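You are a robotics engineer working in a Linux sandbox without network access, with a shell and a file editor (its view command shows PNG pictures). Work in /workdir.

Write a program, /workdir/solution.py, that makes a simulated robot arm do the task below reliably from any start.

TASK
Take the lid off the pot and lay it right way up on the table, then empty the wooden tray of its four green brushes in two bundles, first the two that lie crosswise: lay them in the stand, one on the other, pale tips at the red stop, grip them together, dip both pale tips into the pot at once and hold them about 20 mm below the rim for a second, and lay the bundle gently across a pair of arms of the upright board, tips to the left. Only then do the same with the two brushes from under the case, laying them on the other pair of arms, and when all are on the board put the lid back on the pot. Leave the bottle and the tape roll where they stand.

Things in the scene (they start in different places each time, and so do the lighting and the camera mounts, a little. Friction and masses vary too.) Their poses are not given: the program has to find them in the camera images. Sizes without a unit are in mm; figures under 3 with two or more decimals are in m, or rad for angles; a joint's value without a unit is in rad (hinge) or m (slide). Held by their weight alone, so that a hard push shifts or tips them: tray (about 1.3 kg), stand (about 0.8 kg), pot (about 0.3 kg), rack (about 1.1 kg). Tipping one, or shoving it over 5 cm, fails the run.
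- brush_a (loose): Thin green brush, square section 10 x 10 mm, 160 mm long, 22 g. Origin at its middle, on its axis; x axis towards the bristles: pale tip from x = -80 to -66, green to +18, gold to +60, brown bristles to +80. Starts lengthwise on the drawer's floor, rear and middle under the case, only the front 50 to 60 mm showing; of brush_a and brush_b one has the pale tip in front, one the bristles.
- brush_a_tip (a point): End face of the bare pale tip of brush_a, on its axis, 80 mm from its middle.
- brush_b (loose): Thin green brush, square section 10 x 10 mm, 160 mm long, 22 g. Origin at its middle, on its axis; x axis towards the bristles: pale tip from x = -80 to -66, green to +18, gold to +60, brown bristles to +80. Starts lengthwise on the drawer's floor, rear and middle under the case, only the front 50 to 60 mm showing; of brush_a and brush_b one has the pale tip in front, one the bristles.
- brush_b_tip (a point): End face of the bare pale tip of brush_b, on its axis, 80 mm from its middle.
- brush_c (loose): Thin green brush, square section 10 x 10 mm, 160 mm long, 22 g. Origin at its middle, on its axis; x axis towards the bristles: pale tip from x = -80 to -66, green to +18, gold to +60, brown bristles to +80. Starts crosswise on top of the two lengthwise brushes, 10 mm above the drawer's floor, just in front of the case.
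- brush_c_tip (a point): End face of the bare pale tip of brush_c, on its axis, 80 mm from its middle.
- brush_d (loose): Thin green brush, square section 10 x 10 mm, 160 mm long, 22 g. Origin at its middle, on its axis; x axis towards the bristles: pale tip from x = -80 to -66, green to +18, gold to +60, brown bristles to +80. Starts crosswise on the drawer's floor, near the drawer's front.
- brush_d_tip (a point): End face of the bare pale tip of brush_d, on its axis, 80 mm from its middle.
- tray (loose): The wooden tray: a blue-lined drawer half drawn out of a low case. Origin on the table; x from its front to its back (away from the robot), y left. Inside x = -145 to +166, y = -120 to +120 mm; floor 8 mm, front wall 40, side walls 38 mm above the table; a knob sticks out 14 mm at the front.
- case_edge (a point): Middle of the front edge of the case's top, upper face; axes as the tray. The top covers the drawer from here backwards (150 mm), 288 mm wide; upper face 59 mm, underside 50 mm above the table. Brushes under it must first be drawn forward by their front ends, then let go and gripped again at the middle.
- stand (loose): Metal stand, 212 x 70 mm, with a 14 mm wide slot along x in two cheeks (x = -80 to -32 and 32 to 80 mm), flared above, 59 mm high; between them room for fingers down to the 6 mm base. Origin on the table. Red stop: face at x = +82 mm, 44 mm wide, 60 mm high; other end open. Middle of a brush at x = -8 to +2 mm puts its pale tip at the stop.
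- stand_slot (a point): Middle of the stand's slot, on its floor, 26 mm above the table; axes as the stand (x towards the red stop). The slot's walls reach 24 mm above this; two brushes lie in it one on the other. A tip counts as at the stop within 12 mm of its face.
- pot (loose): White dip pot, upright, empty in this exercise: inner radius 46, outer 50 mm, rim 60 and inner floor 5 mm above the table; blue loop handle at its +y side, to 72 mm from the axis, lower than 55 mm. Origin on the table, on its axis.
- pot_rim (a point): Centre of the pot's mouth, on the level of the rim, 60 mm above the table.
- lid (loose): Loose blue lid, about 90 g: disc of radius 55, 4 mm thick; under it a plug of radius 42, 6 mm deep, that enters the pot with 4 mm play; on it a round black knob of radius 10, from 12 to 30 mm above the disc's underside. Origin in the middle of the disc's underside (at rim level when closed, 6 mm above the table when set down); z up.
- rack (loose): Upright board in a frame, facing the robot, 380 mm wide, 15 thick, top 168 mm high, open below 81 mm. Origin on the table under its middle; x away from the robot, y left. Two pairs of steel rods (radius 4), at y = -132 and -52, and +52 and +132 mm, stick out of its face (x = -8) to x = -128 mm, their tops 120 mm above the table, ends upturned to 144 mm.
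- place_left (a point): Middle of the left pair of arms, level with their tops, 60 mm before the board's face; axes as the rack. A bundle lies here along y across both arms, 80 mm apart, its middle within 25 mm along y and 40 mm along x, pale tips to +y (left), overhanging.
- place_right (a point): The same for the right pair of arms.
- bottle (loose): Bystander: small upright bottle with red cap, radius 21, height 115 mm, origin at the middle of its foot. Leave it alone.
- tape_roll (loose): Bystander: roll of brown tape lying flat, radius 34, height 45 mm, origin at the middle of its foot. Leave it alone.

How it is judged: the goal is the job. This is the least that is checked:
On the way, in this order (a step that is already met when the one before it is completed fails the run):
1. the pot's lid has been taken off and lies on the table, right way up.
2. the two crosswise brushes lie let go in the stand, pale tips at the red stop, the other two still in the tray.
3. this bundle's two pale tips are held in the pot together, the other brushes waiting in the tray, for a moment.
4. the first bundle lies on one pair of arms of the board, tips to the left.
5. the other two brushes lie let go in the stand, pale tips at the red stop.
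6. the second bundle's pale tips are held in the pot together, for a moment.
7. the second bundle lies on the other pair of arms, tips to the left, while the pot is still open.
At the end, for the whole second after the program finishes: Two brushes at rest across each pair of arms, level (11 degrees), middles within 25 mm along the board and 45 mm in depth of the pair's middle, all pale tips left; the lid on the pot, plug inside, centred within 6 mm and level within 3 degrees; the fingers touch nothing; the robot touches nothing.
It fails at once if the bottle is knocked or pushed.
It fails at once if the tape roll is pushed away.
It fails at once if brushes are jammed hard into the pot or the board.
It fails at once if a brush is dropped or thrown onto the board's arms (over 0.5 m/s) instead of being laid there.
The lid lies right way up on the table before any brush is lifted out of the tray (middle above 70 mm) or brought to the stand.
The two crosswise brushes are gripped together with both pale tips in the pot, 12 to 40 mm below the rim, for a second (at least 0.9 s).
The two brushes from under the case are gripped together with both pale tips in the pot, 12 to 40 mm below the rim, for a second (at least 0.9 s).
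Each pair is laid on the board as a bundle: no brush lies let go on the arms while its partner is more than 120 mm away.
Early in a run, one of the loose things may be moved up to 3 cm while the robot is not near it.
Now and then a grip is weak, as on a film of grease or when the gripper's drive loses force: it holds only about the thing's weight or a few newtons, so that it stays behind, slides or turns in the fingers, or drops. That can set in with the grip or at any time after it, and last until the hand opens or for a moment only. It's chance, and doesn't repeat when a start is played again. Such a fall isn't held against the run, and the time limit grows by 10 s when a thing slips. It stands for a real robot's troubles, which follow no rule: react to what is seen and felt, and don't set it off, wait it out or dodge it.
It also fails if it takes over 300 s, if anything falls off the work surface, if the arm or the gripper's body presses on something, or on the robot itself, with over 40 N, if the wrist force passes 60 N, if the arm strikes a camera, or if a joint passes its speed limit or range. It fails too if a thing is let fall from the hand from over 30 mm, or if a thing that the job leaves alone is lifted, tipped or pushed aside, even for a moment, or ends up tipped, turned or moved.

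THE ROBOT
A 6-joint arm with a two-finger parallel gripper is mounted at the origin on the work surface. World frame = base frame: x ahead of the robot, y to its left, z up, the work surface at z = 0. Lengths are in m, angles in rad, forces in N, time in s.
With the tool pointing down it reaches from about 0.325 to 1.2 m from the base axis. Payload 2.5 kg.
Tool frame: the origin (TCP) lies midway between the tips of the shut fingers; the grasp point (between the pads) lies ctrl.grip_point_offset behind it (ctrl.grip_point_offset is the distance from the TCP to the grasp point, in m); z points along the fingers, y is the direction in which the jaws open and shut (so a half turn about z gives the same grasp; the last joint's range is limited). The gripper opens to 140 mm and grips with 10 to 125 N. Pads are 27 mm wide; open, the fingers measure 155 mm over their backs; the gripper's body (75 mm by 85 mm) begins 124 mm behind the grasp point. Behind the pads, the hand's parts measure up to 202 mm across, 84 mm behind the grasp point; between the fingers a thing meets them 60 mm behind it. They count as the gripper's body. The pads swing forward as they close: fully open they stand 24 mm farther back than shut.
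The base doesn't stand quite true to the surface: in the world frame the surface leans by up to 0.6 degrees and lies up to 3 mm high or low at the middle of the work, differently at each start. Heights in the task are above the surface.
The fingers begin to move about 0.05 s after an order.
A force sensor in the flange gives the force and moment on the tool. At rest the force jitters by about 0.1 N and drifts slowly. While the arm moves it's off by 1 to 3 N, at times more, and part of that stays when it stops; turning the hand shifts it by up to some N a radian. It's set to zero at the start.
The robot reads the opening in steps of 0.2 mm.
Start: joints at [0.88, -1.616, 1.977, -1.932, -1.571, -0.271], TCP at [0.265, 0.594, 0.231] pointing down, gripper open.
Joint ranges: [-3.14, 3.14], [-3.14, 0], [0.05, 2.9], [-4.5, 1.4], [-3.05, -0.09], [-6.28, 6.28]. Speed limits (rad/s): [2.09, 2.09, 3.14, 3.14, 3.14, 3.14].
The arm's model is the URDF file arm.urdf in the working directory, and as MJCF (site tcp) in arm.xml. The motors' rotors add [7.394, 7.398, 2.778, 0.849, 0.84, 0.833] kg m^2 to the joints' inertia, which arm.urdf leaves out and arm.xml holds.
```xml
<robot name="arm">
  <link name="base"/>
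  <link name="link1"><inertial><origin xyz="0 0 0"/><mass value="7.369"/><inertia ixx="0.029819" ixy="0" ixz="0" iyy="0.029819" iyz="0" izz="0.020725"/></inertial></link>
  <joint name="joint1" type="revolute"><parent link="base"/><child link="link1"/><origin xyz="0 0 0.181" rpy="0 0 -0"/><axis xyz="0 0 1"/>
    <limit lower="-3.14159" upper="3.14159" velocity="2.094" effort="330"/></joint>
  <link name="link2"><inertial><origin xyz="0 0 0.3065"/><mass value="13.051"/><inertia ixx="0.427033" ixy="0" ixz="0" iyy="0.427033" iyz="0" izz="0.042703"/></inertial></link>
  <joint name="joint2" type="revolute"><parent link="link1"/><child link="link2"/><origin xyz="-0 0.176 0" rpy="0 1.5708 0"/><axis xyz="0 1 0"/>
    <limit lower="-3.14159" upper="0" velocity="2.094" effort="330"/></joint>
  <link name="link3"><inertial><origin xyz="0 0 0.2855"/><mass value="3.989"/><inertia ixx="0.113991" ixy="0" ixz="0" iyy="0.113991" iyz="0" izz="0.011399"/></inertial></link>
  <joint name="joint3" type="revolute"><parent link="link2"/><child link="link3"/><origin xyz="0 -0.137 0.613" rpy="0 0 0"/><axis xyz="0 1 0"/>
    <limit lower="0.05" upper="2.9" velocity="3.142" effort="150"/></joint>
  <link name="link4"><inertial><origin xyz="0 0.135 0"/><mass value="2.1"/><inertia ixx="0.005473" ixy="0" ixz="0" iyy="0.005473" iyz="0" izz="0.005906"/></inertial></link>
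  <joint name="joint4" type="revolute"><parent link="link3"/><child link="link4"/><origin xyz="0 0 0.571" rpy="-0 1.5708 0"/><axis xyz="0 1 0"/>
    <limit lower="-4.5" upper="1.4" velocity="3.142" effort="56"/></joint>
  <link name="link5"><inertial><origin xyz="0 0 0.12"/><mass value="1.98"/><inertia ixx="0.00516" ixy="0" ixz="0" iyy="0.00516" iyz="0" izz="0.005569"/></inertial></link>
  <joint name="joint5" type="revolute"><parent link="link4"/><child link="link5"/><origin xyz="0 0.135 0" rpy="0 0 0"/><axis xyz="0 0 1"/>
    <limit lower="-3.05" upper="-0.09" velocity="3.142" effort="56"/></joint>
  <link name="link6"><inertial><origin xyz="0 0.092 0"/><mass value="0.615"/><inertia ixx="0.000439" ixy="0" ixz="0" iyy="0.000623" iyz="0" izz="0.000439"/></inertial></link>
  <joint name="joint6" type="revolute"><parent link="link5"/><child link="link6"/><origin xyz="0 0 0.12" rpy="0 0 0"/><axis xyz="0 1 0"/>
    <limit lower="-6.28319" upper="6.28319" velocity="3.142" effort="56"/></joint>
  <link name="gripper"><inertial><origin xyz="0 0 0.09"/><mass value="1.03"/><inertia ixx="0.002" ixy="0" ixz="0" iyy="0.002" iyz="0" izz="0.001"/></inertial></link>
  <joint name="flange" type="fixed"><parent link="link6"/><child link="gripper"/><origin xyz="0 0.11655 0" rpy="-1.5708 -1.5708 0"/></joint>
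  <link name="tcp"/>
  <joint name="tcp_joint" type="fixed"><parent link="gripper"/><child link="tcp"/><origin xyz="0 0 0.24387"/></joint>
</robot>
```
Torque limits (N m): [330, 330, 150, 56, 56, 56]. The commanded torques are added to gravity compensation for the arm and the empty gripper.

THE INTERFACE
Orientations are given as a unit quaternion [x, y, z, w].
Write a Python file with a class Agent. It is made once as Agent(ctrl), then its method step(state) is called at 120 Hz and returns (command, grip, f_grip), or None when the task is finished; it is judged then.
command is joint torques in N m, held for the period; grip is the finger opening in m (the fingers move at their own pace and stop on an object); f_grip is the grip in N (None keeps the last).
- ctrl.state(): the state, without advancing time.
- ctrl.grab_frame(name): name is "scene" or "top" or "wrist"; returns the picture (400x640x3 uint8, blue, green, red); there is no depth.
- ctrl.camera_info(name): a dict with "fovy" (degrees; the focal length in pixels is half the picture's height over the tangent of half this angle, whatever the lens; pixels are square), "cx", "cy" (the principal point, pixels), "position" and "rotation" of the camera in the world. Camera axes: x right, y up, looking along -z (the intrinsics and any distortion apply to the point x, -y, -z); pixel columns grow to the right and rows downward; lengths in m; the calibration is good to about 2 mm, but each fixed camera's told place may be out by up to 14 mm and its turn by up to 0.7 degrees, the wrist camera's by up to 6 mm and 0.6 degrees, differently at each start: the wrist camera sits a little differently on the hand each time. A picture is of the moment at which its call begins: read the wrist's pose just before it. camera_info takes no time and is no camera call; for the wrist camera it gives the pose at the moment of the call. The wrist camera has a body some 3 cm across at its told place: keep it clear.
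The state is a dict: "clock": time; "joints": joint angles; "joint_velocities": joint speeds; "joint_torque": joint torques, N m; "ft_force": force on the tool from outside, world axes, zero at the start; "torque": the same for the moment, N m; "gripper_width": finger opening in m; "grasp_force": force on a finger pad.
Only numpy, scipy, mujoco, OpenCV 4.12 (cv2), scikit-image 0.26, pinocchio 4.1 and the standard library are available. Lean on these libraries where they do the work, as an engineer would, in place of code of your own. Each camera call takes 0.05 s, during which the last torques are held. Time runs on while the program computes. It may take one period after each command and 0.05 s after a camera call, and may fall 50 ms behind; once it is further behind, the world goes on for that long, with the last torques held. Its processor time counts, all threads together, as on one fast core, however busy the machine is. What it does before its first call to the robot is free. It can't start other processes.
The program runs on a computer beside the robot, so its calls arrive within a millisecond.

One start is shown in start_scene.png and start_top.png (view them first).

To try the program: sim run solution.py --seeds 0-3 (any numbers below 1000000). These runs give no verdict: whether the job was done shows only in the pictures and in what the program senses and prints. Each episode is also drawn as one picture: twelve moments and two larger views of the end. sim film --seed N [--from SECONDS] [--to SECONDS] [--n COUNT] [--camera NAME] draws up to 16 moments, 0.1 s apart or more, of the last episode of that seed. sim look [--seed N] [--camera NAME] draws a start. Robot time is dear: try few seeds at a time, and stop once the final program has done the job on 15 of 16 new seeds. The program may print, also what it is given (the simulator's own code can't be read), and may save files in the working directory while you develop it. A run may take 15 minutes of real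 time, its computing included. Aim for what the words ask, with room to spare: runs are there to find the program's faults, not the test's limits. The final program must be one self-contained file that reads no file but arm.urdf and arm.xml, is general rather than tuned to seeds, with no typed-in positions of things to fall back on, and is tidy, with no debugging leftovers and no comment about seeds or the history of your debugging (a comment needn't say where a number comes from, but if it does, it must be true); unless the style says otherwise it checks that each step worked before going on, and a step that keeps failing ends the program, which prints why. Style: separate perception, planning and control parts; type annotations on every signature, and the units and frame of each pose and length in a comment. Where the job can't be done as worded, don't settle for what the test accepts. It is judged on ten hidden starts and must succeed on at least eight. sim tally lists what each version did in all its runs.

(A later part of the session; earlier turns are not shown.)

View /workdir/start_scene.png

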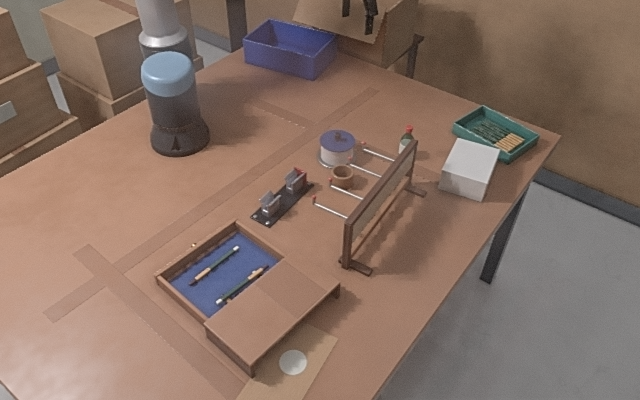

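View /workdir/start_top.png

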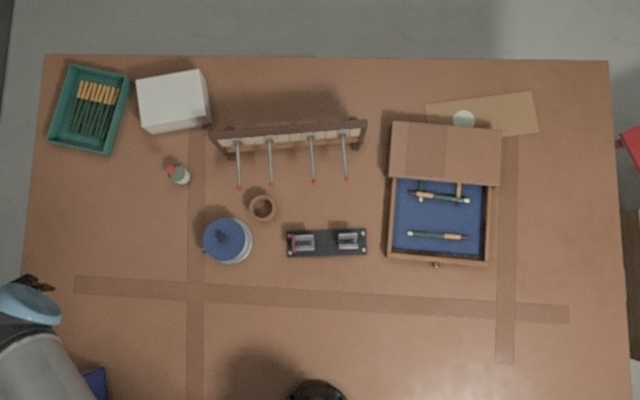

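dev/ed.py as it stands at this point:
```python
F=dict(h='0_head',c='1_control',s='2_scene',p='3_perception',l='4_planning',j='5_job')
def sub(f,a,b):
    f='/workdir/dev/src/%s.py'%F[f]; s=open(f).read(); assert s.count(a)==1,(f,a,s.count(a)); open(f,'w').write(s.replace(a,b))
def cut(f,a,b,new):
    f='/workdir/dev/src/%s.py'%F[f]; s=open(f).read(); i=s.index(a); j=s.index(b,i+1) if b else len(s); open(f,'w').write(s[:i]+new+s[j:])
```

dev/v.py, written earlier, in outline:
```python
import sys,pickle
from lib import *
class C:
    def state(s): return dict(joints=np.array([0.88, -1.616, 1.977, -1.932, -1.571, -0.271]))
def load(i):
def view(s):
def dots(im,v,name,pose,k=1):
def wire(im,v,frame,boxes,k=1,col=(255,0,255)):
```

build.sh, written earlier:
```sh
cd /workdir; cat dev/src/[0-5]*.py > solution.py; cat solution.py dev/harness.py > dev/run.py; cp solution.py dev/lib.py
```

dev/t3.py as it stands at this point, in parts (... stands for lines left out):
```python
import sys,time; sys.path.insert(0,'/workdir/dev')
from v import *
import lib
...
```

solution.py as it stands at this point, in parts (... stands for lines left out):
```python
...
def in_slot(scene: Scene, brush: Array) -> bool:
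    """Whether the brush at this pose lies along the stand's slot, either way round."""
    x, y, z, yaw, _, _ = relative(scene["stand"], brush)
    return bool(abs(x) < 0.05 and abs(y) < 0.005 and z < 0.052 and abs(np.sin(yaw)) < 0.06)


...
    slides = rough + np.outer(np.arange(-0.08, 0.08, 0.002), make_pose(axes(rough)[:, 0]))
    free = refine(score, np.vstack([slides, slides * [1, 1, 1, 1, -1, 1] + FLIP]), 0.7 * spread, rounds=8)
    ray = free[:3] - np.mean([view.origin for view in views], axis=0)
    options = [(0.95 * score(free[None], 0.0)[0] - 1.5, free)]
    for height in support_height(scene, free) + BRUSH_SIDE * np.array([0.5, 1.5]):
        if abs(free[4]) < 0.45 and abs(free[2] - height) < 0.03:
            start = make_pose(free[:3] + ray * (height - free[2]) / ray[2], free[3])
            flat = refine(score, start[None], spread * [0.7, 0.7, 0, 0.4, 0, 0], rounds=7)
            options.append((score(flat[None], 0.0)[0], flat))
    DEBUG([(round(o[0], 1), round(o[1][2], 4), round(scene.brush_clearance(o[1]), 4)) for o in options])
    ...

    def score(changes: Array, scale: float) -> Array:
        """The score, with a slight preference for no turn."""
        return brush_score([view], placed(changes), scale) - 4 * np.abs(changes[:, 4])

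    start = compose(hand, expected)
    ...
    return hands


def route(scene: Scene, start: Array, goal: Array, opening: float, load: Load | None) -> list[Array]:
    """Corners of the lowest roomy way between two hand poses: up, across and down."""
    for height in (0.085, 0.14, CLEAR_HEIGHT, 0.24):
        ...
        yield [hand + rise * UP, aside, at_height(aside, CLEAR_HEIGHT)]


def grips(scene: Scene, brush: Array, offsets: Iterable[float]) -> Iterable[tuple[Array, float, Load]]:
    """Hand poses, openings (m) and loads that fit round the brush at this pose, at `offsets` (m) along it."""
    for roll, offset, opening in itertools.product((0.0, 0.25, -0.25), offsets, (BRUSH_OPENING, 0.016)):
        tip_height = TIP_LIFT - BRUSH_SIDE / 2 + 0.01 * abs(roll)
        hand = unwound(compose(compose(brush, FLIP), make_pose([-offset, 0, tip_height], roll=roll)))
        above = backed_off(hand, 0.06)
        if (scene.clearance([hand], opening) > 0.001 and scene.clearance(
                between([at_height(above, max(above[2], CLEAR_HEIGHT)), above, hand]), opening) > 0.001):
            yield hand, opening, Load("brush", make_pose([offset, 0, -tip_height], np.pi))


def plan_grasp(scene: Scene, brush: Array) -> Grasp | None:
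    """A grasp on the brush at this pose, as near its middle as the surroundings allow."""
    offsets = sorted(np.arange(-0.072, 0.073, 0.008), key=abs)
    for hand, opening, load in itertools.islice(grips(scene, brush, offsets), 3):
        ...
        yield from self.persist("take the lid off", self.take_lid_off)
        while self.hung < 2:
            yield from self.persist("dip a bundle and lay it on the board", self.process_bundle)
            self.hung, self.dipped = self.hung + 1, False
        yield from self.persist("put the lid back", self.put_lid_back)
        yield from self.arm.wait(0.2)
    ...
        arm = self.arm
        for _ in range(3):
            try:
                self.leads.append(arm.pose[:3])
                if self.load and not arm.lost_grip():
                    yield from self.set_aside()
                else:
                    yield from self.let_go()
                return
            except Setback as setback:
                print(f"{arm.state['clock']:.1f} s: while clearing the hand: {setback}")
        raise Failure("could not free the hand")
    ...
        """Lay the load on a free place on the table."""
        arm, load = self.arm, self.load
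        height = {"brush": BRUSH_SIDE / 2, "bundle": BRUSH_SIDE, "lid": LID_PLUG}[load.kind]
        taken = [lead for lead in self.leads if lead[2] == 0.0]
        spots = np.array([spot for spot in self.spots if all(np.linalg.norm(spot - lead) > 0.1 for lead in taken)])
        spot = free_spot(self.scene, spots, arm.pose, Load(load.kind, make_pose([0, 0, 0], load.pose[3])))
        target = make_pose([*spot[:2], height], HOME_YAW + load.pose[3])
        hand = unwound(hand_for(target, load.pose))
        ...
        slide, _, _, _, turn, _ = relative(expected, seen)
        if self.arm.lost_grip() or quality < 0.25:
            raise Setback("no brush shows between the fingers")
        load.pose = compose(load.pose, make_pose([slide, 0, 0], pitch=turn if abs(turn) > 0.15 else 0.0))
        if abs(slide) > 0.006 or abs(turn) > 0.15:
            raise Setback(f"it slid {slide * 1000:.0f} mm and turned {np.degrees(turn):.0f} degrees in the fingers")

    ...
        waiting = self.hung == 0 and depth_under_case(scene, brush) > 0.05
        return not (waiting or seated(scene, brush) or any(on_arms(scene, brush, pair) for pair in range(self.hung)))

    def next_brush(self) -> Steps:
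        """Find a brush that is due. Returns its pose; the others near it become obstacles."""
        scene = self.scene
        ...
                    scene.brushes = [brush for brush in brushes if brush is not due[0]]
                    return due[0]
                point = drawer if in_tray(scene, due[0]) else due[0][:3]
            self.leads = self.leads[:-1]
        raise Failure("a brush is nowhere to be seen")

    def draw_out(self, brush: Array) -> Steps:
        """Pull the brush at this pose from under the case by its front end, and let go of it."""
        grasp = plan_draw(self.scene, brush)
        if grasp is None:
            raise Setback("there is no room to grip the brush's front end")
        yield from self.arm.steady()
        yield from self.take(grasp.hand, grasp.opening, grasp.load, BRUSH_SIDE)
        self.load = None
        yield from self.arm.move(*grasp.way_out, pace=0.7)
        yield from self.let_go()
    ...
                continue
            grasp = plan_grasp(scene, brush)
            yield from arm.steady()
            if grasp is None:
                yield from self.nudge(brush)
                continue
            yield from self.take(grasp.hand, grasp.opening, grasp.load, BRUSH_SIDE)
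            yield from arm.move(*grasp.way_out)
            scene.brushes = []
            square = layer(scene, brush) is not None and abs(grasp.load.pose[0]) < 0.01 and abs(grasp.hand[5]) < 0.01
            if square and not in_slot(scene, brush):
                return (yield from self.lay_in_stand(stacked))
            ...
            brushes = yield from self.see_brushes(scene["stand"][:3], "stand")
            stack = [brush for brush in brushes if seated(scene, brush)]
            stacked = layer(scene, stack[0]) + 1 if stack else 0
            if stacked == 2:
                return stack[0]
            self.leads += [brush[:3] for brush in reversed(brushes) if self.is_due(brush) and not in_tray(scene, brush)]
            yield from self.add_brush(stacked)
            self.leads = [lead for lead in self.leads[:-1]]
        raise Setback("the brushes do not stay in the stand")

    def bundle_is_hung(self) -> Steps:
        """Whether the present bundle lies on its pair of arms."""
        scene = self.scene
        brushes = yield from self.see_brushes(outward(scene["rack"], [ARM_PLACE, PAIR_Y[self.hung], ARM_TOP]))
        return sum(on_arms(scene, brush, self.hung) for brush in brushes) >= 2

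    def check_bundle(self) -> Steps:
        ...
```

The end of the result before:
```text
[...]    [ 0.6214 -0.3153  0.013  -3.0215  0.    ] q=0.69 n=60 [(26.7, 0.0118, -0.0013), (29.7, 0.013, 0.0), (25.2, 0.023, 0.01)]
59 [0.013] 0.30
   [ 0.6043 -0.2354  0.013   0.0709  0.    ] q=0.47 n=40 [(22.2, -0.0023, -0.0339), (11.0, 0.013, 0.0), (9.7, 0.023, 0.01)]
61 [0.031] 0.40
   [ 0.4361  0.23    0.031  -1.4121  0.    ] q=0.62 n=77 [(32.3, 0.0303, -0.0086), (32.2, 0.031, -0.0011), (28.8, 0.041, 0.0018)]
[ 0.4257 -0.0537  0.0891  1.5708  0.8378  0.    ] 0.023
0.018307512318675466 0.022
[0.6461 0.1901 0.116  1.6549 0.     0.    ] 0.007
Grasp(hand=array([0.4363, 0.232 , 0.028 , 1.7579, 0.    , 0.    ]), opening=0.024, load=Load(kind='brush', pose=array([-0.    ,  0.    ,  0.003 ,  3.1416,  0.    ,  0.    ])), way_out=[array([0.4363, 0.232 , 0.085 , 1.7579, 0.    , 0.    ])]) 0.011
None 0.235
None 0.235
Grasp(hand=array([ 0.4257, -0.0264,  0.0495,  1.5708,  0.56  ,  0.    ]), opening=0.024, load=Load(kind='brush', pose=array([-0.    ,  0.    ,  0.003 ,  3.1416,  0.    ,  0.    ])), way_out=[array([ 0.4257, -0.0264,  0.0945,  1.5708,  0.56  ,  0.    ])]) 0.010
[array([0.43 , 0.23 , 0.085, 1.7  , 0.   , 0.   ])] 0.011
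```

```bash
cd /workdir; python3 - <<'EOF'
import sys; sys.path.insert(0,'dev')
from ed import *
sub('s','abs(y) < 0.005 and z < 0.052 and abs(np.sin(yaw)) < 0.06','abs(y) < 0.007 and z < 0.052 and abs(np.sin(yaw)) < 0.12')
sub('p','''    options = [(0.95''','''    yaw, flat_spread = free[3], spread * [0.7, 0.7, 0, 0.4, 0, 0]
    if in_slot(scene, free):
        yaw, flat_spread[3] = scene["stand"][3] + np.pi * round((yaw - scene["stand"][3]) / np.pi), 0.0
    options = [(0.95''')
sub('p','''ray[2], free[3])
            flat = refine(score, start[None], spread * [0.7, 0.7, 0, 0.4, 0, 0], rounds=7)''','''ray[2], yaw)
            flat = refine(score, start[None], flat_spread, rounds=7)''')
sub('p','- 4 * np.abs(changes[:, 4])','- 8 * np.abs(changes[:, 4])')
cut('l','def grips','def plan_grasp','''def grips(scene: Scene, brush: Array, offsets: Iterable[float]) -> Iterable[tuple[Array, float, Load]]:
    """Hand poses, openings (m) and loads that fit round the brush at this pose, at `offsets` (m) along it."""
    leans = sorted(itertools.product((0.0, 0.25, -0.25), repeat=2), key=np.linalg.norm)
    for (pitch, roll), offset, opening in itertools.product(leans, offsets, (BRUSH_OPENING, 0.016)):
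        tips = [-offset, 0, TIP_LIFT - BRUSH_SIDE / 2 + 0.013 * abs(pitch) + 0.012 * abs(roll)]
        hand = unwound(compose(compose(brush, FLIP), make_pose(tips, 0.0, pitch, roll)))
        above = backed_off(hand, 0.06)
        if (scene.clearance([hand], opening) > 0.001 and scene.clearance(
                between([at_height(above, max(above[2], CLEAR_HEIGHT)), above, hand]), opening) > 0.001):
            yield hand, opening, Load("brush", relative(make_pose(tips, 0.0, pitch), FLIP))


''')
sub('j','''                self.leads.append(arm.pose[:3])
                if self.load and not arm.lost_grip():
                    yield from self.set_aside()
                else:
                    yield from self.let_go()
                return
''','''                if self.load and not arm.lost_grip():
                    return (yield from self.set_aside())
                if self.load:
                    self.leads.append(arm.pose[:3] * [1, 1, 0])
                return (yield from self.let_go())
''')
sub('j','''        taken = [lead for lead in self.leads if lead[2] == 0.0]
        spots = np.array([spot for spot in self.spots if all(np.linalg.norm(spot - lead) > 0.1 for lead in taken)])
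''','''        spots = np.array([spot for spot in self.spots if all(np.linalg.norm(spot - lead) > 0.13 for lead in self.leads)])
''')
sub('j','abs(turn) > 0.15 else','abs(turn) > 0.2 else'); sub('j','or abs(turn) > 0.15:','or abs(turn) > 0.2:')
cut('j','    def next_brush','    def draw_out','''    def note_strays(self, brushes: Iterable[Array]) -> None:
        """Remember where these brushes lie if they are due and outside the drawer; the first is sought first."""
        for brush in reversed([b for b in brushes if self.is_due(b) and not in_tray(self.scene, b)]):
            self.leads = [lead for lead in self.leads if np.linalg.norm((lead - brush[:3])[:2]) > 0.05] + [brush[:3]]

    def next_brush(self) -> Steps:
        """Find a brush that is due: by the leads, then in the drawer, then anywhere. Returns its pose."""
        scene = self.scene
        drawer = outward(scene["tray"], [(TRAY_FRONT + CASE_EDGE) / 2, 0, 0])
        places = [drawer, *search_places(scene)]
        for _ in range(len(places) + 2 * TRIES):
            if not (self.leads or places):
                break
            point = self.leads.pop() if self.leads else places.pop(0)
            if in_tray(scene, make_pose(point)):
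                point = drawer
            brushes = yield from self.see_brushes(point, *(["tray"] if point is drawer else []))
            due = sorted(filter(self.is_due, brushes), key=lambda brush: depth_under_case(scene, brush) > 0)
            for brush in due:
                if in_tray(scene, brush) if point is drawer else np.linalg.norm((brush[:3] - point)[:2]) < 0.06:
                    scene.brushes = [other for other in brushes if other is not brush]
                    self.note_strays(scene.brushes)
                    return brush
            self.note_strays(due)
            if any(in_tray(scene, brush) for brush in due):
                self.leads.append(drawer)
        raise Failure("a brush is nowhere to be seen")

''')
sub('l','def route(','''def search_places(scene: Scene) -> list[Array]:
    """Points (m) whose views cover the table from the tray to beyond the pot and the stand, nearest the pot first."""
    right, left = scene["tray"][1] - 0.1, max(scene["pot"][1], scene["stand"][1]) + 0.2
    middle = (scene["pot"][0] + outward(scene["rack"], [ARM_PLACE, 0, 0])[0]) / 2
    points = [np.array([middle + dx, y, 0.0]) for dx in (-0.13, 0.1) for y in np.linspace(right, left, 6)]
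    return sorted(points, key=lambda point: np.linalg.norm(point - scene["pot"][:3]))


def route(''')
sub('j','''            if grasp is None:
                yield from self.nudge(brush)
                continue
            yield from self.take(grasp.hand, grasp.opening, grasp.load, BRUSH_SIDE)
''','''            self.note_strays([brush])
            if grasp is None:
                yield from self.nudge(brush)
                continue
            yield from self.take(grasp.hand, grasp.opening, grasp.load, BRUSH_SIDE)
            self.leads = [lead for lead in self.leads if lead is not brush[:3].base]
''')
sub('j','''            self.leads = [lead for lead in self.leads if lead is not brush[:3].base]
''','''            self.leads = leads
''')
sub('j','''            self.note_strays([brush])
''','''            leads = self.leads
            self.note_strays([brush])
''')
sub('j','abs(grasp.load.pose[0]) < 0.01 and abs(grasp.hand[5]) < 0.01','abs(grasp.load.pose[0]) < 0.01 and np.abs(grasp.hand[4:]).max() < 0.01')
sub('j','''            self.leads += [brush[:3] for brush in reversed(brushes) if self.is_due(brush) and not in_tray(scene, brush)]
            yield from self.add_brush(stacked)
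            self.leads = [lead for lead in self.leads[:-1]]
''','''            self.note_strays(brushes)
            yield from self.add_brush(stacked)
''')
sub('j','''            if stacked == 2:
                return stack[0]''','''            if stacked == 2:
                self.leads = []
                return stack[0]''')
sub('j','''        return sum(on_arms''','''        self.note_strays(brushes)
        return sum(on_arms''')
sub('j','''            self.hung, self.dipped = self.hung + 1, False''','''            self.hung, self.dipped, self.leads = self.hung + 1, False, []''')
EOF
sh dev/build.sh; OPENBLAS_NUM_THREADS=1 python3 dev/t3.py 1 19 24 36 38 48 61 && python3 - <<'EOF' && time sim run dev/run.py --seeds 1; tail -n +27 dev/d/r_49834.txt | grep -v fit_brush | cut -c1-170
import sys,time; sys.path.insert(0,'/workdir/dev')
from t3 import *
R=load(1); sc=scene_at(R,28)
for x in (-.16,-.12,-.068,-.02):
    t=time.process_time(); r=plan_grasp(sc,compose(sc['rack'],make_pose([x,.092,.005],-np.pi/2))); print(r and (r.hand,r.load.pose,len(r.way_out)),'%.3f'%(time.process_time()-t))
EOF
```

```text
19 [0.031] 0.24
   [ 0.4361  0.2299  0.031  -1.3825  0.    ] q=0.63 n=84 [(36.1, 0.0321, -0.0052), (36.0, 0.031, 0.0), (22.8, 0.041, -0.0001)]
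24 [0.041, 0.031] 0.35
   [ 0.4358  0.2311  0.041  -1.3837  0.    ] q=0.75 n=101 [(53.4, 0.0471, 0.0009), (42.3, 0.031, 0.0), (55.9, 0.041, 0.0014)]
36 [0.031] 0.35
   [ 0.4358  0.231   0.031  -1.3836  0.    ] q=0.62 n=86 [(38.2, 0.0302, -0.0092), (36.5, 0.031, 0.0), (24.8, 0.041, 0.0006)]
   [0.3519 0.4635 0.005  1.5334 0.    ] q=0.53 n=9 [(1.6, 0.0064, -0.0069), (3.0, 0.005, 0.0), (3.0, 0.015, 0.01)]
38 [0.031] 0.23
   [ 0.4356  0.2315  0.031  -1.3836  0.    ] q=0.62 n=85 [(39.0, 0.0334, -0.0099), (35.6, 0.031, 0.0), (28.0, 0.041, 0.0004)]
48 [0.031] 0.38
   [ 0.4343  0.2309  0.031  -1.3836  0.    ] q=0.60 n=78 [(31.3, 0.0304, -0.0077), (31.5, 0.031, -0.0002), (27.4, 0.041, 0.0011)]
61 [0.031] 0.43
   [ 0.4361  0.2299  0.031  -1.3921  0.    ] q=0.61 n=77 [(32.3, 0.0312, -0.0069), (31.5, 0.031, 0.0), (28.8, 0.041, 0.0019)]
   [ 0.4366  0.217   0.0163 -1.7133  0.645 ] q=0.32 n=24 [(1.2, 0.0163, -0.0358)]
None 1.355
(array([0.5943, 0.1857, 0.005 , 1.6549, 0.    , 0.25  ]), array([-0.    ,  0.    ,  0.    ,  3.1416,  0.    ,  0.    ]), 1) 0.101
(array([ 0.6414,  0.2459,  0.0083,  1.6549,  0.25  , -0.25  ]), array([-0.0535,  0.    , -0.017 ,  3.1416,  0.25  ,  0.    ]), 1) 0.591
None 0.774
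seed 1: ran (197.08 s, 6.28 s of it while the program computed)
  peaks (forces smoothed over 0.04 s; joint_speed as a share of its limit): {'wrist_N': 18.52, 'joint_speed': 0.8}
  printed:
    67.2 s: trying to dip a bundle and lay it on the board: the bundle weighs only 22 g
    id 49834 table [ 0.      0.      0.0052  0.      0.0086 -0.0033]
seed 1 drawn, picture: /workdir/pics/film_12_1.png
1 run
27.02 [12] fit_outline lid [ 0.2941  0.2573  0.0069  0.      0.005  -0.0156] q=0.81 cpu 0.04
27.02 [12] >> process_bundle
28.58 [14] fit_outline stand [0.4359 0.2337 0.     1.7571 0.     0.    ] q=0.70 cpu 0.05
28.58 [14] fit_outline tape [0.5354 0.1482 0.     0.     0.     0.    ] q=0.39 cpu 0.02
28.74 [14] find_brushes 0 cpu 0.11
28.93 [14] >> add_brush
31.79 [16] fit_outline tray [ 0.5482 -0.2767  0.      0.0983  0.      0.    ] q=0.42 cpu 0.02
31.95 [16] find_brushes 4 cpu 0.48
32.44 [16] plan_grasp (array([ 0.5575, -0.281 ,  0.02  , -1.4984,  0.    ,  0.    ]), 0.024, np.float64(-5.551115123125783e-17), 1) cpu 0.01
36.52 [16] creep False [ 0.5575 -0.281   0.02   -1.4984  0.      0.    ] w=24.0
36.80 [16] grip None [ 0.5575 -0.281   0.02   -1.4984  0.      0.    ] w=7.1
37.25 [16] >> lay_in_stand
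41.12 [17] find_held_brush [ 0.0005 -0.     -0.      0.      0.0003  0.    ] q=0.91 cpu 0.02
42.67 [17] creep False [0.4361 0.2323 0.03   1.7571 0.     0.    ] w=9.5
44.14 [17] creep False [0.4361 0.2323 0.025  1.7571 0.     0.    ] w=9.6
46.42 [19] fit_outline stand [0.4358 0.2338 0.     1.7572 0.     0.    ] q=0.71 cpu 0.05
46.42 [19] fit_outline tape [0.5362 0.1487 0.     0.     0.     0.    ] q=0.38 cpu 0.02
46.58 [19] find_brushes 1 cpu 0.28
46.83 [19] >> add_brush
49.69 [21] fit_outline tray [ 0.5468 -0.2765  0.      0.1133  0.      0.    ] q=0.43 cpu 0.04
49.85 [21] find_brushes 3 cpu 0.50
50.21 [21] plan_grasp (array([ 0.4561, -0.2983,  0.01  ,  1.7415,  0.    ,  0.    ]), 0.024, np.float64(-5.551115123125783e-17), 1) cpu 0.02
52.32 [21] creep False [ 0.4561 -0.2983  0.01    1.7415  0.      0.    ] w=24.0
52.60 [21] grip None [ 0.4561 -0.2983  0.01    1.7415  0.      0.    ] w=7.1
53.08 [21] >> lay_in_stand
55.21 [22] find_held_brush [-0.0007 -0.      0.      0.      0.001   0.    ] q=0.80 cpu 0.03
56.38 [22] creep False [0.4363 0.2312 0.04   1.7572 0.     0.    ] w=7.1
56.66 [22] creep True [0.4363 0.2312 0.0395 1.7572 0.     0.    ] w=7.1
58.88 [24] fit_outline stand [0.4359 0.234  0.     1.7572 0.     0.    ] q=0.71 cpu 0.04
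58.88 [24] fit_outline tape [0.5356 0.1484 0.     0.     0.     0.    ] q=0.38 cpu 0.01
59.03 [24] find_brushes 2 cpu 0.33
60.95 [26] fit_outline rack [0.7214 0.1042 0.     0.0849 0.     0.    ] q=0.83 cpu 0.04
60.95 [26] fit_outline tape [0.5338 0.1486 0.     0.     0.     0.    ] q=0.42 cpu 0.02
62.61 [28] fit_outline pot [ 0.4258 -0.001   0.      0.      0.      0.    ] q=0.56 cpu 0.04
65.32 [28] creep False [0.4364 0.2312 0.022  1.7572 0.     0.    ] w=24.0
65.59 [28] grip None [0.4364 0.2312 0.022  1.7572 0.     0.    ] w=8.2
66.93 [28] weigh 0.021786311026992994 [0.4364 0.2312 0.085  1.7572 0.     0.    ] w=7.9
67.24 [29] find_held_brush [-0.0014 -0.      0.      0.      0.0326  0.    ] q=0.77 cpu 0.02
67.24 [29] !!! 67.2 s: trying to dip a bundle and lay it on the board: the bundle weighs only 22 g
67.24 [29] >> clear_hand
67.24 [29] >> set_aside
67.24 [29] free_spot [0.3512 0.4426 0.    ] cpu 0.09
70.02 [29] creep True [0.3512 0.4412 0.0005 1.5708 0.     0.    ] w=7.9
70.49 [29] >> process_bundle
72.85 [31] fit_outline stand [0.436  0.2341 0.     1.7584 0.     0.    ] q=0.71 cpu 0.05
72.85 [31] fit_outline tape [0.5356 0.1485 0.     0.     0.     0.    ] q=0.38 cpu 0.02
73.01 [31] find_brushes 1 cpu 0.33
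73.29 [31] >> add_brush
75.13 [33] fit_outline tape [0.5371 0.1494 0.     0.     0.     0.    ] q=0.40 cpu 0.02
75.29 [33] find_brushes 2 cpu 0.46
75.63 [33] plan_grasp (array([0.3554, 0.4408, 0.002 , 1.5688, 0.    , 0.    ]), 0.024, np.float64(-5.551115123125783e-17), 1) cpu 0.01
77.88 [33] creep False [0.3554 0.4408 0.002  1.5688 0.     0.    ] w=24.0
78.16 [33] grip None [0.3554 0.4408 0.002  1.5688 0.     0.    ] w=7.3
78.66 [33] >> lay_in_stand
79.78 [34] find_held_brush [-0.0007 -0.      0.      0.      0.0115  0.    ] q=0.79 cpu 0.03
80.97 [34] creep False [0.4365 0.2314 0.04   1.7584 0.     0.    ] w=7.3
81.75 [34] creep True [0.4365 0.2314 0.0375 1.7584 0.     0.    ] w=7.3
83.97 [36] fit_outline stand [0.4358 0.2342 0.     1.7596 0.     0.    ] q=0.70 cpu 0.05
83.97 [36] fit_outline tape [0.5358 0.1487 0.     0.     0.     0.    ] q=0.39 cpu 0.03
84.12 [36] find_brushes 2 cpu 0.27
86.10 [38] fit_outline rack [0.7211 0.1039 0.     0.0803 0.     0.    ] q=0.82 cpu 0.03
86.10 [38] fit_outline tape [0.5337 0.1483 0.     0.     0.     0.    ] q=0.42 cpu 0.01
87.75 [40] fit_outline pot [ 0.4258 -0.0009  0.      0.      0.      0.    ] q=0.56 cpu 0.04
90.45 [40] creep False [0.4363 0.2316 0.022  1.7596 0.     0.    ] w=24.0
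90.72 [40] grip None [0.4363 0.2316 0.022  1.7596 0.     0.    ] w=8.2
92.07 [40] weigh 0.04354523568956479 [0.4363 0.2316 0.085  1.7596 0.     0.    ] w=8.2
92.38 [41] find_held_brush [-0.0017  0.      0.      0.      0.0062 -0.    ] q=0.91 cpu 0.03
92.38 [41] plan_dip [ 0.4258 -0.055   0.0904  1.5708  0.8378  0.    ] cpu 0.02
93.74 [42] find_held_brush [ 0.0035 -0.     -0.      0.      0.0012  0.    ] q=0.65 cpu 0.03
93.74 [42] plan_dip [ 0.4258 -0.0527  0.0878  1.5708  0.8378  0.    ] cpu 0.02
95.26 [42] weigh 0.04476932261931342 [ 0.4258 -0.0527  0.0878  1.5708  0.8378  0.    ] w=8.2
95.57 [43] find_held_brush [ 0. -0. -0.  0.  0.  0.] q=0.62 cpu 0.02
98.58 [43] weigh 0.04502797425529196 [0.6458 0.1919 0.171  1.6511 0.     0.    ] w=8.2
98.88 [44] find_held_brush [-0.0043 -0.      0.0002  0.      0.0549  0.    ] q=0.79 cpu 0.03
100.19 [44] creep False [0.6461 0.1876 0.118  1.6511 0.     0.    ] w=8.2
100.89 [44] creep True [0.6461 0.1876 0.1158 1.6511 0.     0.    ] w=8.2
101.37 [44] >> bundle_is_hung
102.92 [46] fit_outline tape [0.5358 0.1498 0.     0.     0.     0.    ] q=0.45 cpu 0.02
103.08 [46] find_brushes 2 cpu 0.32
103.42 [46] >> process_bundle
104.91 [48] fit_outline stand [0.4359 0.2342 0.     1.7591 0.     0.    ] q=0.70 cpu 0.04
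104.91 [48] fit_outline tape [0.5355 0.1487 0.     0.     0.     0.    ] q=0.39 cpu 0.02
105.07 [48] find_brushes 0 cpu 0.17
105.26 [48] >> add_brush
107.78 [50] fit_outline tray [ 0.5464 -0.2763  0.      0.1107  0.      0.    ] q=0.43 cpu 0.04
107.93 [50] find_brushes 2 cpu 0.44
108.28 [50] >> draw_out
108.28 [50] plan_draw (array([ 0.5493, -0.2391,  0.01  ,  3.2366,  0.    ,  0.    ]), 0.024, np.float64(-0.064), 1) cpu 0.01
111.17 [50] creep False [ 0.5493 -0.2391  0.01    3.2366  0.      0.    ] w=24.0
111.46 [50] grip None [ 0.5493 -0.2391  0.01    3.2366  0.      0.    ] w=6.8
115.40 [52] fit_outline tray [ 0.5469 -0.2762  0.      0.1071  0.      0.    ] q=0.43 cpu 0.05
115.56 [52] find_brushes 2 cpu 0.42
115.92 [52] plan_grasp (array([ 0.4946, -0.2462,  0.01  ,  3.2358,  0.    ,  0.    ]), 0.024, np.float64(-5.551115123125783e-17), 1) cpu 0.02
118.82 [52] creep False [ 0.4946 -0.2462  0.01    3.2358  0.      0.    ] w=24.0
119.10 [52] grip None [ 0.4946 -0.2462  0.01    3.2358  0.      0.    ] w=7.1
119.58 [52] >> lay_in_stand
121.72 [53] find_held_brush [-0.0009  0.      0.      0.      0.0001  0.    ] q=0.92 cpu 0.03
123.27 [53] creep False [0.4364 0.2314 0.03   1.7591 0.     0.    ] w=7.1
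123.59 [53] creep True [0.4364 0.2314 0.0293 1.7591 0.     0.    ] w=7.1
125.86 [55] fit_outline stand [0.4361 0.2343 0.     1.7582 0.     0.    ] q=0.70 cpu 0.06
125.86 [55] fit_outline tape [0.5356 0.1485 0.     0.     0.     0.    ] q=0.38 cpu 0.02
126.02 [55] find_brushes 1 cpu 0.24
126.25 [55] >> add_brush
129.11 [57] fit_outline tray [ 0.5468 -0.2762  0.      0.1127  0.      0.    ] q=0.44 cpu 0.03
129.27 [57] find_brushes 1 cpu 0.25
129.50 [57] >> draw_out
129.50 [57] plan_draw (array([ 0.558 , -0.3226,  0.01  ,  0.113 ,  0.    ,  0.    ]), 0.024, np.float64(0.064), 1) cpu 0.01
132.22 [57] creep False [ 0.558  -0.3226  0.01    0.113   0.      0.    ] w=24.0
132.50 [57] grip None [ 0.558  -0.3226  0.01    0.113   0.      0.    ] w=6.6
136.25 [59] fit_outline tray [ 0.5463 -0.2762  0.      0.1135  0.      0.    ] q=0.44 cpu 0.04
136.41 [59] find_brushes 1 cpu 0.30
136.68 [59] plan_grasp (array([ 0.504, -0.329,  0.01 ,  0.114,  0.   ,  0.   ]), 0.024, np.float64(-5.551115123125783e-17), 1) cpu 0.01
139.43 [59] creep False [ 0.504 -0.329  0.01   0.114  0.     0.   ] w=24.0
139.71 [59] grip None [ 0.504 -0.329  0.01   0.114  0.     0.   ] w=7.1
140.18 [59] >> lay_in_stand
142.43 [60] find_held_brush [-0.0017 -0.      0.      0.      0.0041 -0.    ] q=0.79 cpu 0.02
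143.61 [60] creep False [0.4368 0.2307 0.04   1.7582 0.     0.    ] w=7.1
143.88 [60] creep True [0.4368 0.2307 0.0396 1.7582 0.     0.    ] w=7.1
146.09 [62] fit_outline stand [0.4355 0.2345 0.     1.7542 0.     0.    ] q=0.70 cpu 0.06
146.09 [62] fit_outline tape [0.5358 0.1486 0.     0.     0.     0.    ] q=0.37 cpu 0.02
146.25 [62] find_brushes 1 cpu 0.25
146.47 [62] >> add_brush
147.60 [64] fit_outline tape [0.5358 0.1489 0.     0.     0.     0.    ] q=0.38 cpu 0.02
147.76 [64] find_brushes 1 cpu 0.35
148.04 [64] plan_grasp (array([ 0.4373,  0.2311,  0.0426,  1.7715,  0.0505, -0.    ]), 0.024, np.float64(-5.551115123125783e-17), 1) cpu 0.01
149.97 [64] creep False [ 0.4373  0.2311  0.0426  1.7715  0.0505 -0.    ] w=24.0
150.25 [64] grip None [ 0.4373  0.2311  0.0426  1.7715  0.0505 -0.    ] w=6.8
150.62 [64] >> set_aside
150.62 [64] free_spot [0.3512 0.4426 0.    ] cpu 0.09
153.18 [64] creep True [ 0.3512  0.4426  0.0087  1.5708 -0.      0.    ] w=6.8
155.48 [66] fit_outline tape [0.5371 0.1494 0.     0.     0.     0.    ] q=0.40 cpu 0.02
155.64 [66] find_brushes 2 cpu 0.43
155.97 [66] plan_grasp (array([0.3517, 0.4429, 0.002 , 1.5737, 0.    , 0.    ]), 0.024, np.float64(-5.551115123125783e-17), 1) cpu 0.01
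158.20 [66] creep False [ 0.3517  0.4429  0.002   1.5737 -0.      0.    ] w=24.0
158.48 [66] grip None [ 0.3517  0.4429  0.002   1.5737 -0.      0.    ] w=7.3
158.98 [66] >> lay_in_stand
160.12 [67] find_held_brush [-0.0013  0.      0.      0.      0.0213  0.    ] q=0.76 cpu 0.03
161.11 [67] creep True [ 0.4361  0.2313  0.0373  1.7542  0.     -0.    ] w=7.3
163.32 [69] fit_outline stand [0.4358 0.2338 0.     1.7572 0.     0.    ] q=0.71 cpu 0.05
163.32 [69] fit_outline tape [0.5359 0.1486 0.     0.     0.     0.    ] q=0.38 cpu 0.02
163.48 [69] find_brushes 2 cpu 0.32
165.40 [71] fit_outline rack [0.7212 0.1036 0.     0.0772 0.     0.    ] q=0.79 cpu 0.04
165.40 [71] fit_outline tape [0.5341 0.1484 0.     0.     0.     0.    ] q=0.42 cpu 0.02
167.05 [73] fit_outline pot [ 0.4257 -0.0009  0.      0.      0.      0.    ] q=0.56 cpu 0.04
169.75 [73] creep False [0.4362 0.2314 0.022  1.7572 0.     0.    ] w=24.0
170.03 [73] grip None [0.4362 0.2314 0.022  1.7572 0.     0.    ] w=8.2
171.37 [73] weigh 0.04358887101292301 [0.4362 0.2314 0.085  1.7572 0.     0.    ] w=8.2
171.68 [74] find_held_brush [-0.0012  0.      0.      0.      0.0016  0.    ] q=0.92 cpu 0.03
171.68 [74] plan_dip [ 0.4257 -0.0546  0.09    1.5708  0.8378  0.    ] cpu 0.02
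173.04 [75] find_held_brush [ 0.003  -0.     -0.      0.      0.0007  0.    ] q=0.64 cpu 0.02
173.04 [75] plan_dip [ 0.4257 -0.0527  0.0878  1.5708  0.8378  0.    ] cpu 0.02
174.56 [75] weigh 0.04474862512848224 [ 0.4257 -0.0527  0.0878  1.5708  0.8378  0.    ] w=8.2
174.87 [76] find_held_brush [-0.005   0.      0.0006  0.      0.1288  0.    ] q=0.59 cpu 0.03
177.66 [76] weigh 0.04522243150472457 [ 0.6608  0.0033  0.171   1.648   0.     -0.    ] w=8.2
177.97 [77] find_held_brush [ 0.002   0.     -0.0001  0.      0.0511 -0.    ] q=0.78 cpu 0.03
179.28 [77] creep False [ 0.6606  0.0053  0.118   1.648   0.     -0.    ] w=8.2
180.11 [77] creep True [ 0.6606  0.0053  0.1153  1.648   0.     -0.    ] w=8.2
180.58 [77] >> bundle_is_hung
182.30 [79] find_brushes 2 cpu 0.39
182.61 [79] >> put_lid_back
183.99 [81] fit_outline pot [ 0.4258 -0.0009  0.      0.      0.      0.    ] q=0.56 cpu 0.04
186.03 [83] fit_outline tape [0.536  0.1488 0.     0.     0.     0.    ] q=0.41 cpu 0.02
186.18 [83] fit_outline lid [0.2944 0.2573 0.0081 0.     0.     0.    ] q=0.80 cpu 0.08
186.18 [83] fit_outline lid [ 0.2942  0.2573  0.0073  0.      0.0059 -0.0129] q=0.81 cpu 0.02
188.28 [83] creep False [0.2942 0.2573 0.015  1.5708 0.     0.    ] w=45.0
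188.60 [83] grip None [0.2942 0.2573 0.015  1.5708 0.     0.    ] w=17.4
192.18 [83] creep False [ 0.4258 -0.0009  0.071   1.5708  0.      0.    ] w=17.4
192.99 [83] creep True [ 0.4258 -0.0009  0.0684  1.5708  0.      0.    ] w=17.4
195.41 [85] fit_outline lid [ 0.4258 -0.001   0.0595  0.      0.      0.    ] q=0.82 cpu 0.08
195.41 [85] fit_outline lid [ 0.426  -0.0011  0.0596  0.     -0.0092 -0.0174] q=0.81 cpu 0.03

real	6m16.361s
user	0m0.047s
sys	0m0.005s
```

View /workdir/pics/film_12_1.png

```bash
cd /workdir; python3 dev/v.py 49834 28 29 41 42 43 45 75 78; grep -E "^(14[67]|7[35]|103|182)\." dev/d/r_49834.txt | grep fit_brush; python3 - <<'EOF'
import sys; sys.path.insert(0,'dev')
from v import *
R=load(49834); L=R['log']
for a,b,k in ((40.5,44.3,12),(65.3,67,4)):
    m=(L[:,0]>a)&(L[:,0]<b); print(L[m][::k,0].round(2)); print(L[m][::k,9].round(1)); print((L[m][::k,10]*1e3).round(1)); print(L[m][::k,11].round(1))
print(np.abs(L[:,1:7]).max(0), L[np.abs(L[:,1:7]).max(1).argmax(),0])
F=np.linalg.norm(L[:,7:10]-np.roll(L[:,7:10],30,0),axis=1); print([(round(float(L[i,0]),1),round(float(F[i]))) for i in range(30,len(F)) if F[i]>10 and F[i]==F[max(0,i-60):i+60].max()])
EOF
```

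View /workdir/pics/m.png

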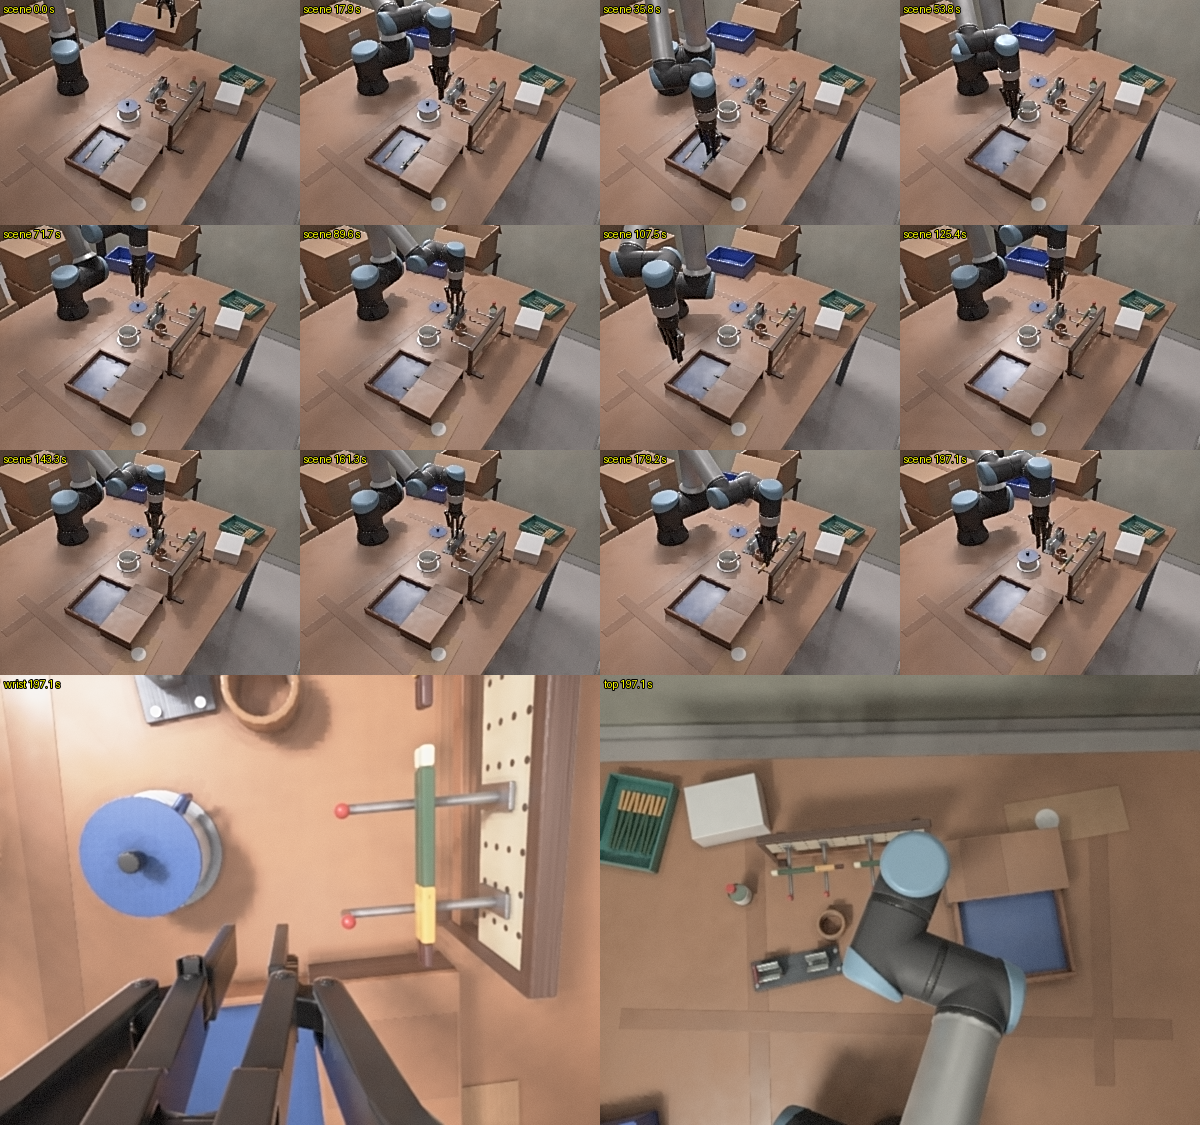

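```text
73.01 [31] fit_brush [ 0.4354  0.2322  0.031  -1.3832  0.    ] [51. 83.][(36.6, 0.0334, -0.0107), (34.6, 0.031, 0.0), (22.5, 0.041, 0.0006)] cpu 0.09
75.29 [33] fit_brush [ 0.3554  0.4408  0.005  -1.5728  0.    ] [112. 146.][(77.0, 0.0052, 0.0002), (82.7, 0.005, 0.0), (61.7, 0.015, 0.01)] cpu 0.10
75.29 [33] fit_brush [ 0.4369  0.2333  0.031  -1.3832  0.    ] [31. 57.][(19.6, 0.0292, -0.0058), (20.0, 0.031, 0.0), (13.1, 0.041, -0.0005)] cpu 0.10
103.08 [46] fit_brush [ 0.6455  0.1882  0.135  -1.4857  0.    ] [109. 140.][(76.5, 0.1328, 0.006), (67.3, 0.125, 0.0), (81.0, 0.135, 0.01)] cpu 0.09
146.25 [62] fit_brush [ 0.437   0.2305  0.0471 -1.3679 -0.0019] [ 90. 146.][(56.7, 0.0471, -0.0003), (41.6, 0.031, 0.0), (55.6, 0.041, 0.002)] cpu 0.07
147.76 [64] fit_brush [ 0.4372  0.2312  0.0456 -1.3701 -0.0505] [ 86. 125.][(56.1, 0.0456, -0.0005), (41.4, 0.031, 0.0), (55.2, 0.041, 0.0018)] cpu 0.10
182.30 [79] fit_brush [ 0.66    0.0057  0.135  -1.4894  0.    ] [108. 140.][(75.9, 0.1328, 0.0069), (68.5, 0.125, 0.0), (80.2, 0.135, 0.01)] cpu 0.09
182.30 [79] fit_brush [ 0.7106  0.2164  0.005  -1.811   0.    ] [10. 17.][(4.9, 0.0164, -0.0126), (6.3, 0.005, -0.01), (6.1, 0.015, -0.01)] cpu 0.09
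[40.51 40.61 40.71 40.81 40.91 41.01 41.11 41.26 41.36 41.46 41.56 41.66 41.76 41.86 41.96 42.06 42.16 42.26 42.36 42.46 42.56 42.66 42.76 42.86 42.96 43.06 43.16 43.26 43.36 43.46 43.56 43.66 43.76 43.86 43.96 44.06
 44.16 44.26]
[-0.3 -2.7 -4.   0.   0.4  0.1  0.   3.3 -2.7  4.4  2.  -3.8  0.5  0.6  0.5  0.5  0.5  0.6  0.4  0.4 -0.3  0.3  0.2  0.1  0.7  1.1  1.1  1.   1.   1.1  1.   0.7  1.   1.1  1.3  1.2  1.6  0.5]
[ 9.5  9.5  9.5  9.5  9.5  9.5  9.5  9.5  9.5  9.5  9.5  9.5  9.5  9.5  9.5  9.5  9.5  9.5  9.5  9.5  9.5  9.5  9.5  9.5  9.5  9.5  9.5  9.6  9.6  9.6  9.6  9.6  9.6  9.6  9.6  9.6  9.6 20.9]
[6.6 6.6 6.6 6.6 6.6 6.6 6.6 6.6 6.5 6.6 6.6 6.6 6.6 6.6 6.6 6.6 6.6 6.6 6.6 6.6 6.6 6.6 6.6 6.6 6.6 6.7 6.7 6.6 6.6 6.6 6.6 6.6 6.6 6.6 6.6 6.6 6.6 0. ]
[65.31 65.34 65.38 65.41 65.44 65.48 65.51 65.54 65.57 65.61 65.64 65.68 65.71 65.74 65.78 65.81 65.84 65.88 65.91 65.94 65.98 66.01 66.04 66.07 66.11 66.14 66.18 66.21 66.24 66.28 66.31 66.34 66.38 66.41 66.44 66.48
 66.51 66.54 66.57 66.61 66.64 66.68 66.71 66.74 66.78 66.81 66.84 66.88 66.91 66.94 66.98]
[ 1.   0.8  0.6  0.5 23.9  0.3  2.9  2.   2.2  2.3 -2.1 -3.7 -3.3 -2.3 -1.4  0.   1.3  2.4  2.3  2.9  3.   0.8 -0.9 -0.2 -0.1 -0.3 -0.4 -0.1 -0.2 -0.5 -0.2  0.  -0.4 -0.2 -0.2 -0.1 -0.2 -0.2  0.  -0.1 -0.3 -0.2 -0.1
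 -0.1 -0.1 -0.4 -0.4 -0.3 -0.2 -0.5 -0.2]
[24.  24.  23.1 16.1  8.4  8.2  8.2  8.2  8.2  8.2  8.2  8.2  9.2  9.6  7.9  7.9  7.9  7.9  7.9  7.9  7.9  7.9  7.9  7.9  7.9  7.9  7.9  7.9  7.9  7.9  7.9  7.9  7.9  7.9  7.9  7.9  7.9  7.9  7.9  7.9  7.9  7.9  7.9
  7.9  7.9  7.9  7.9  7.9  7.9  7.9  7.9]
[ 0.   0.   0.   0.  33.6 39.2 39.5 39.4 39.5 39.5 39.2 39.2 19.7  7.1 45.7 45.7 45.7 45.7 45.7 45.7 45.7 45.7 45.7 45.7 45.7 45.7 45.7 45.7 45.7 45.7 45.7 45.7 45.7 45.7 45.7 45.7 45.7 45.7 45.7 45.7 45.7 45.7 45.7
 45.7 45.7 45.7 45.7 45.7 45.7 45.7 45.7]
[0.003  0.0053 0.0009 0.003  0.0006 0.0014] 2.2583
[(15.1, 11), (20.5, 24), (36.9, 13), (52.7, 25), (65.7, 28), (70.2, 44), (78.2, 27), (90.8, 31), (111.3, 12), (112.5, 11), (119.2, 24), (132.4, 11), (139.8, 24), (150.4, 17), (158.6, 26), (161.3, 22), (170.1, 28), (188.7, 22)]
```

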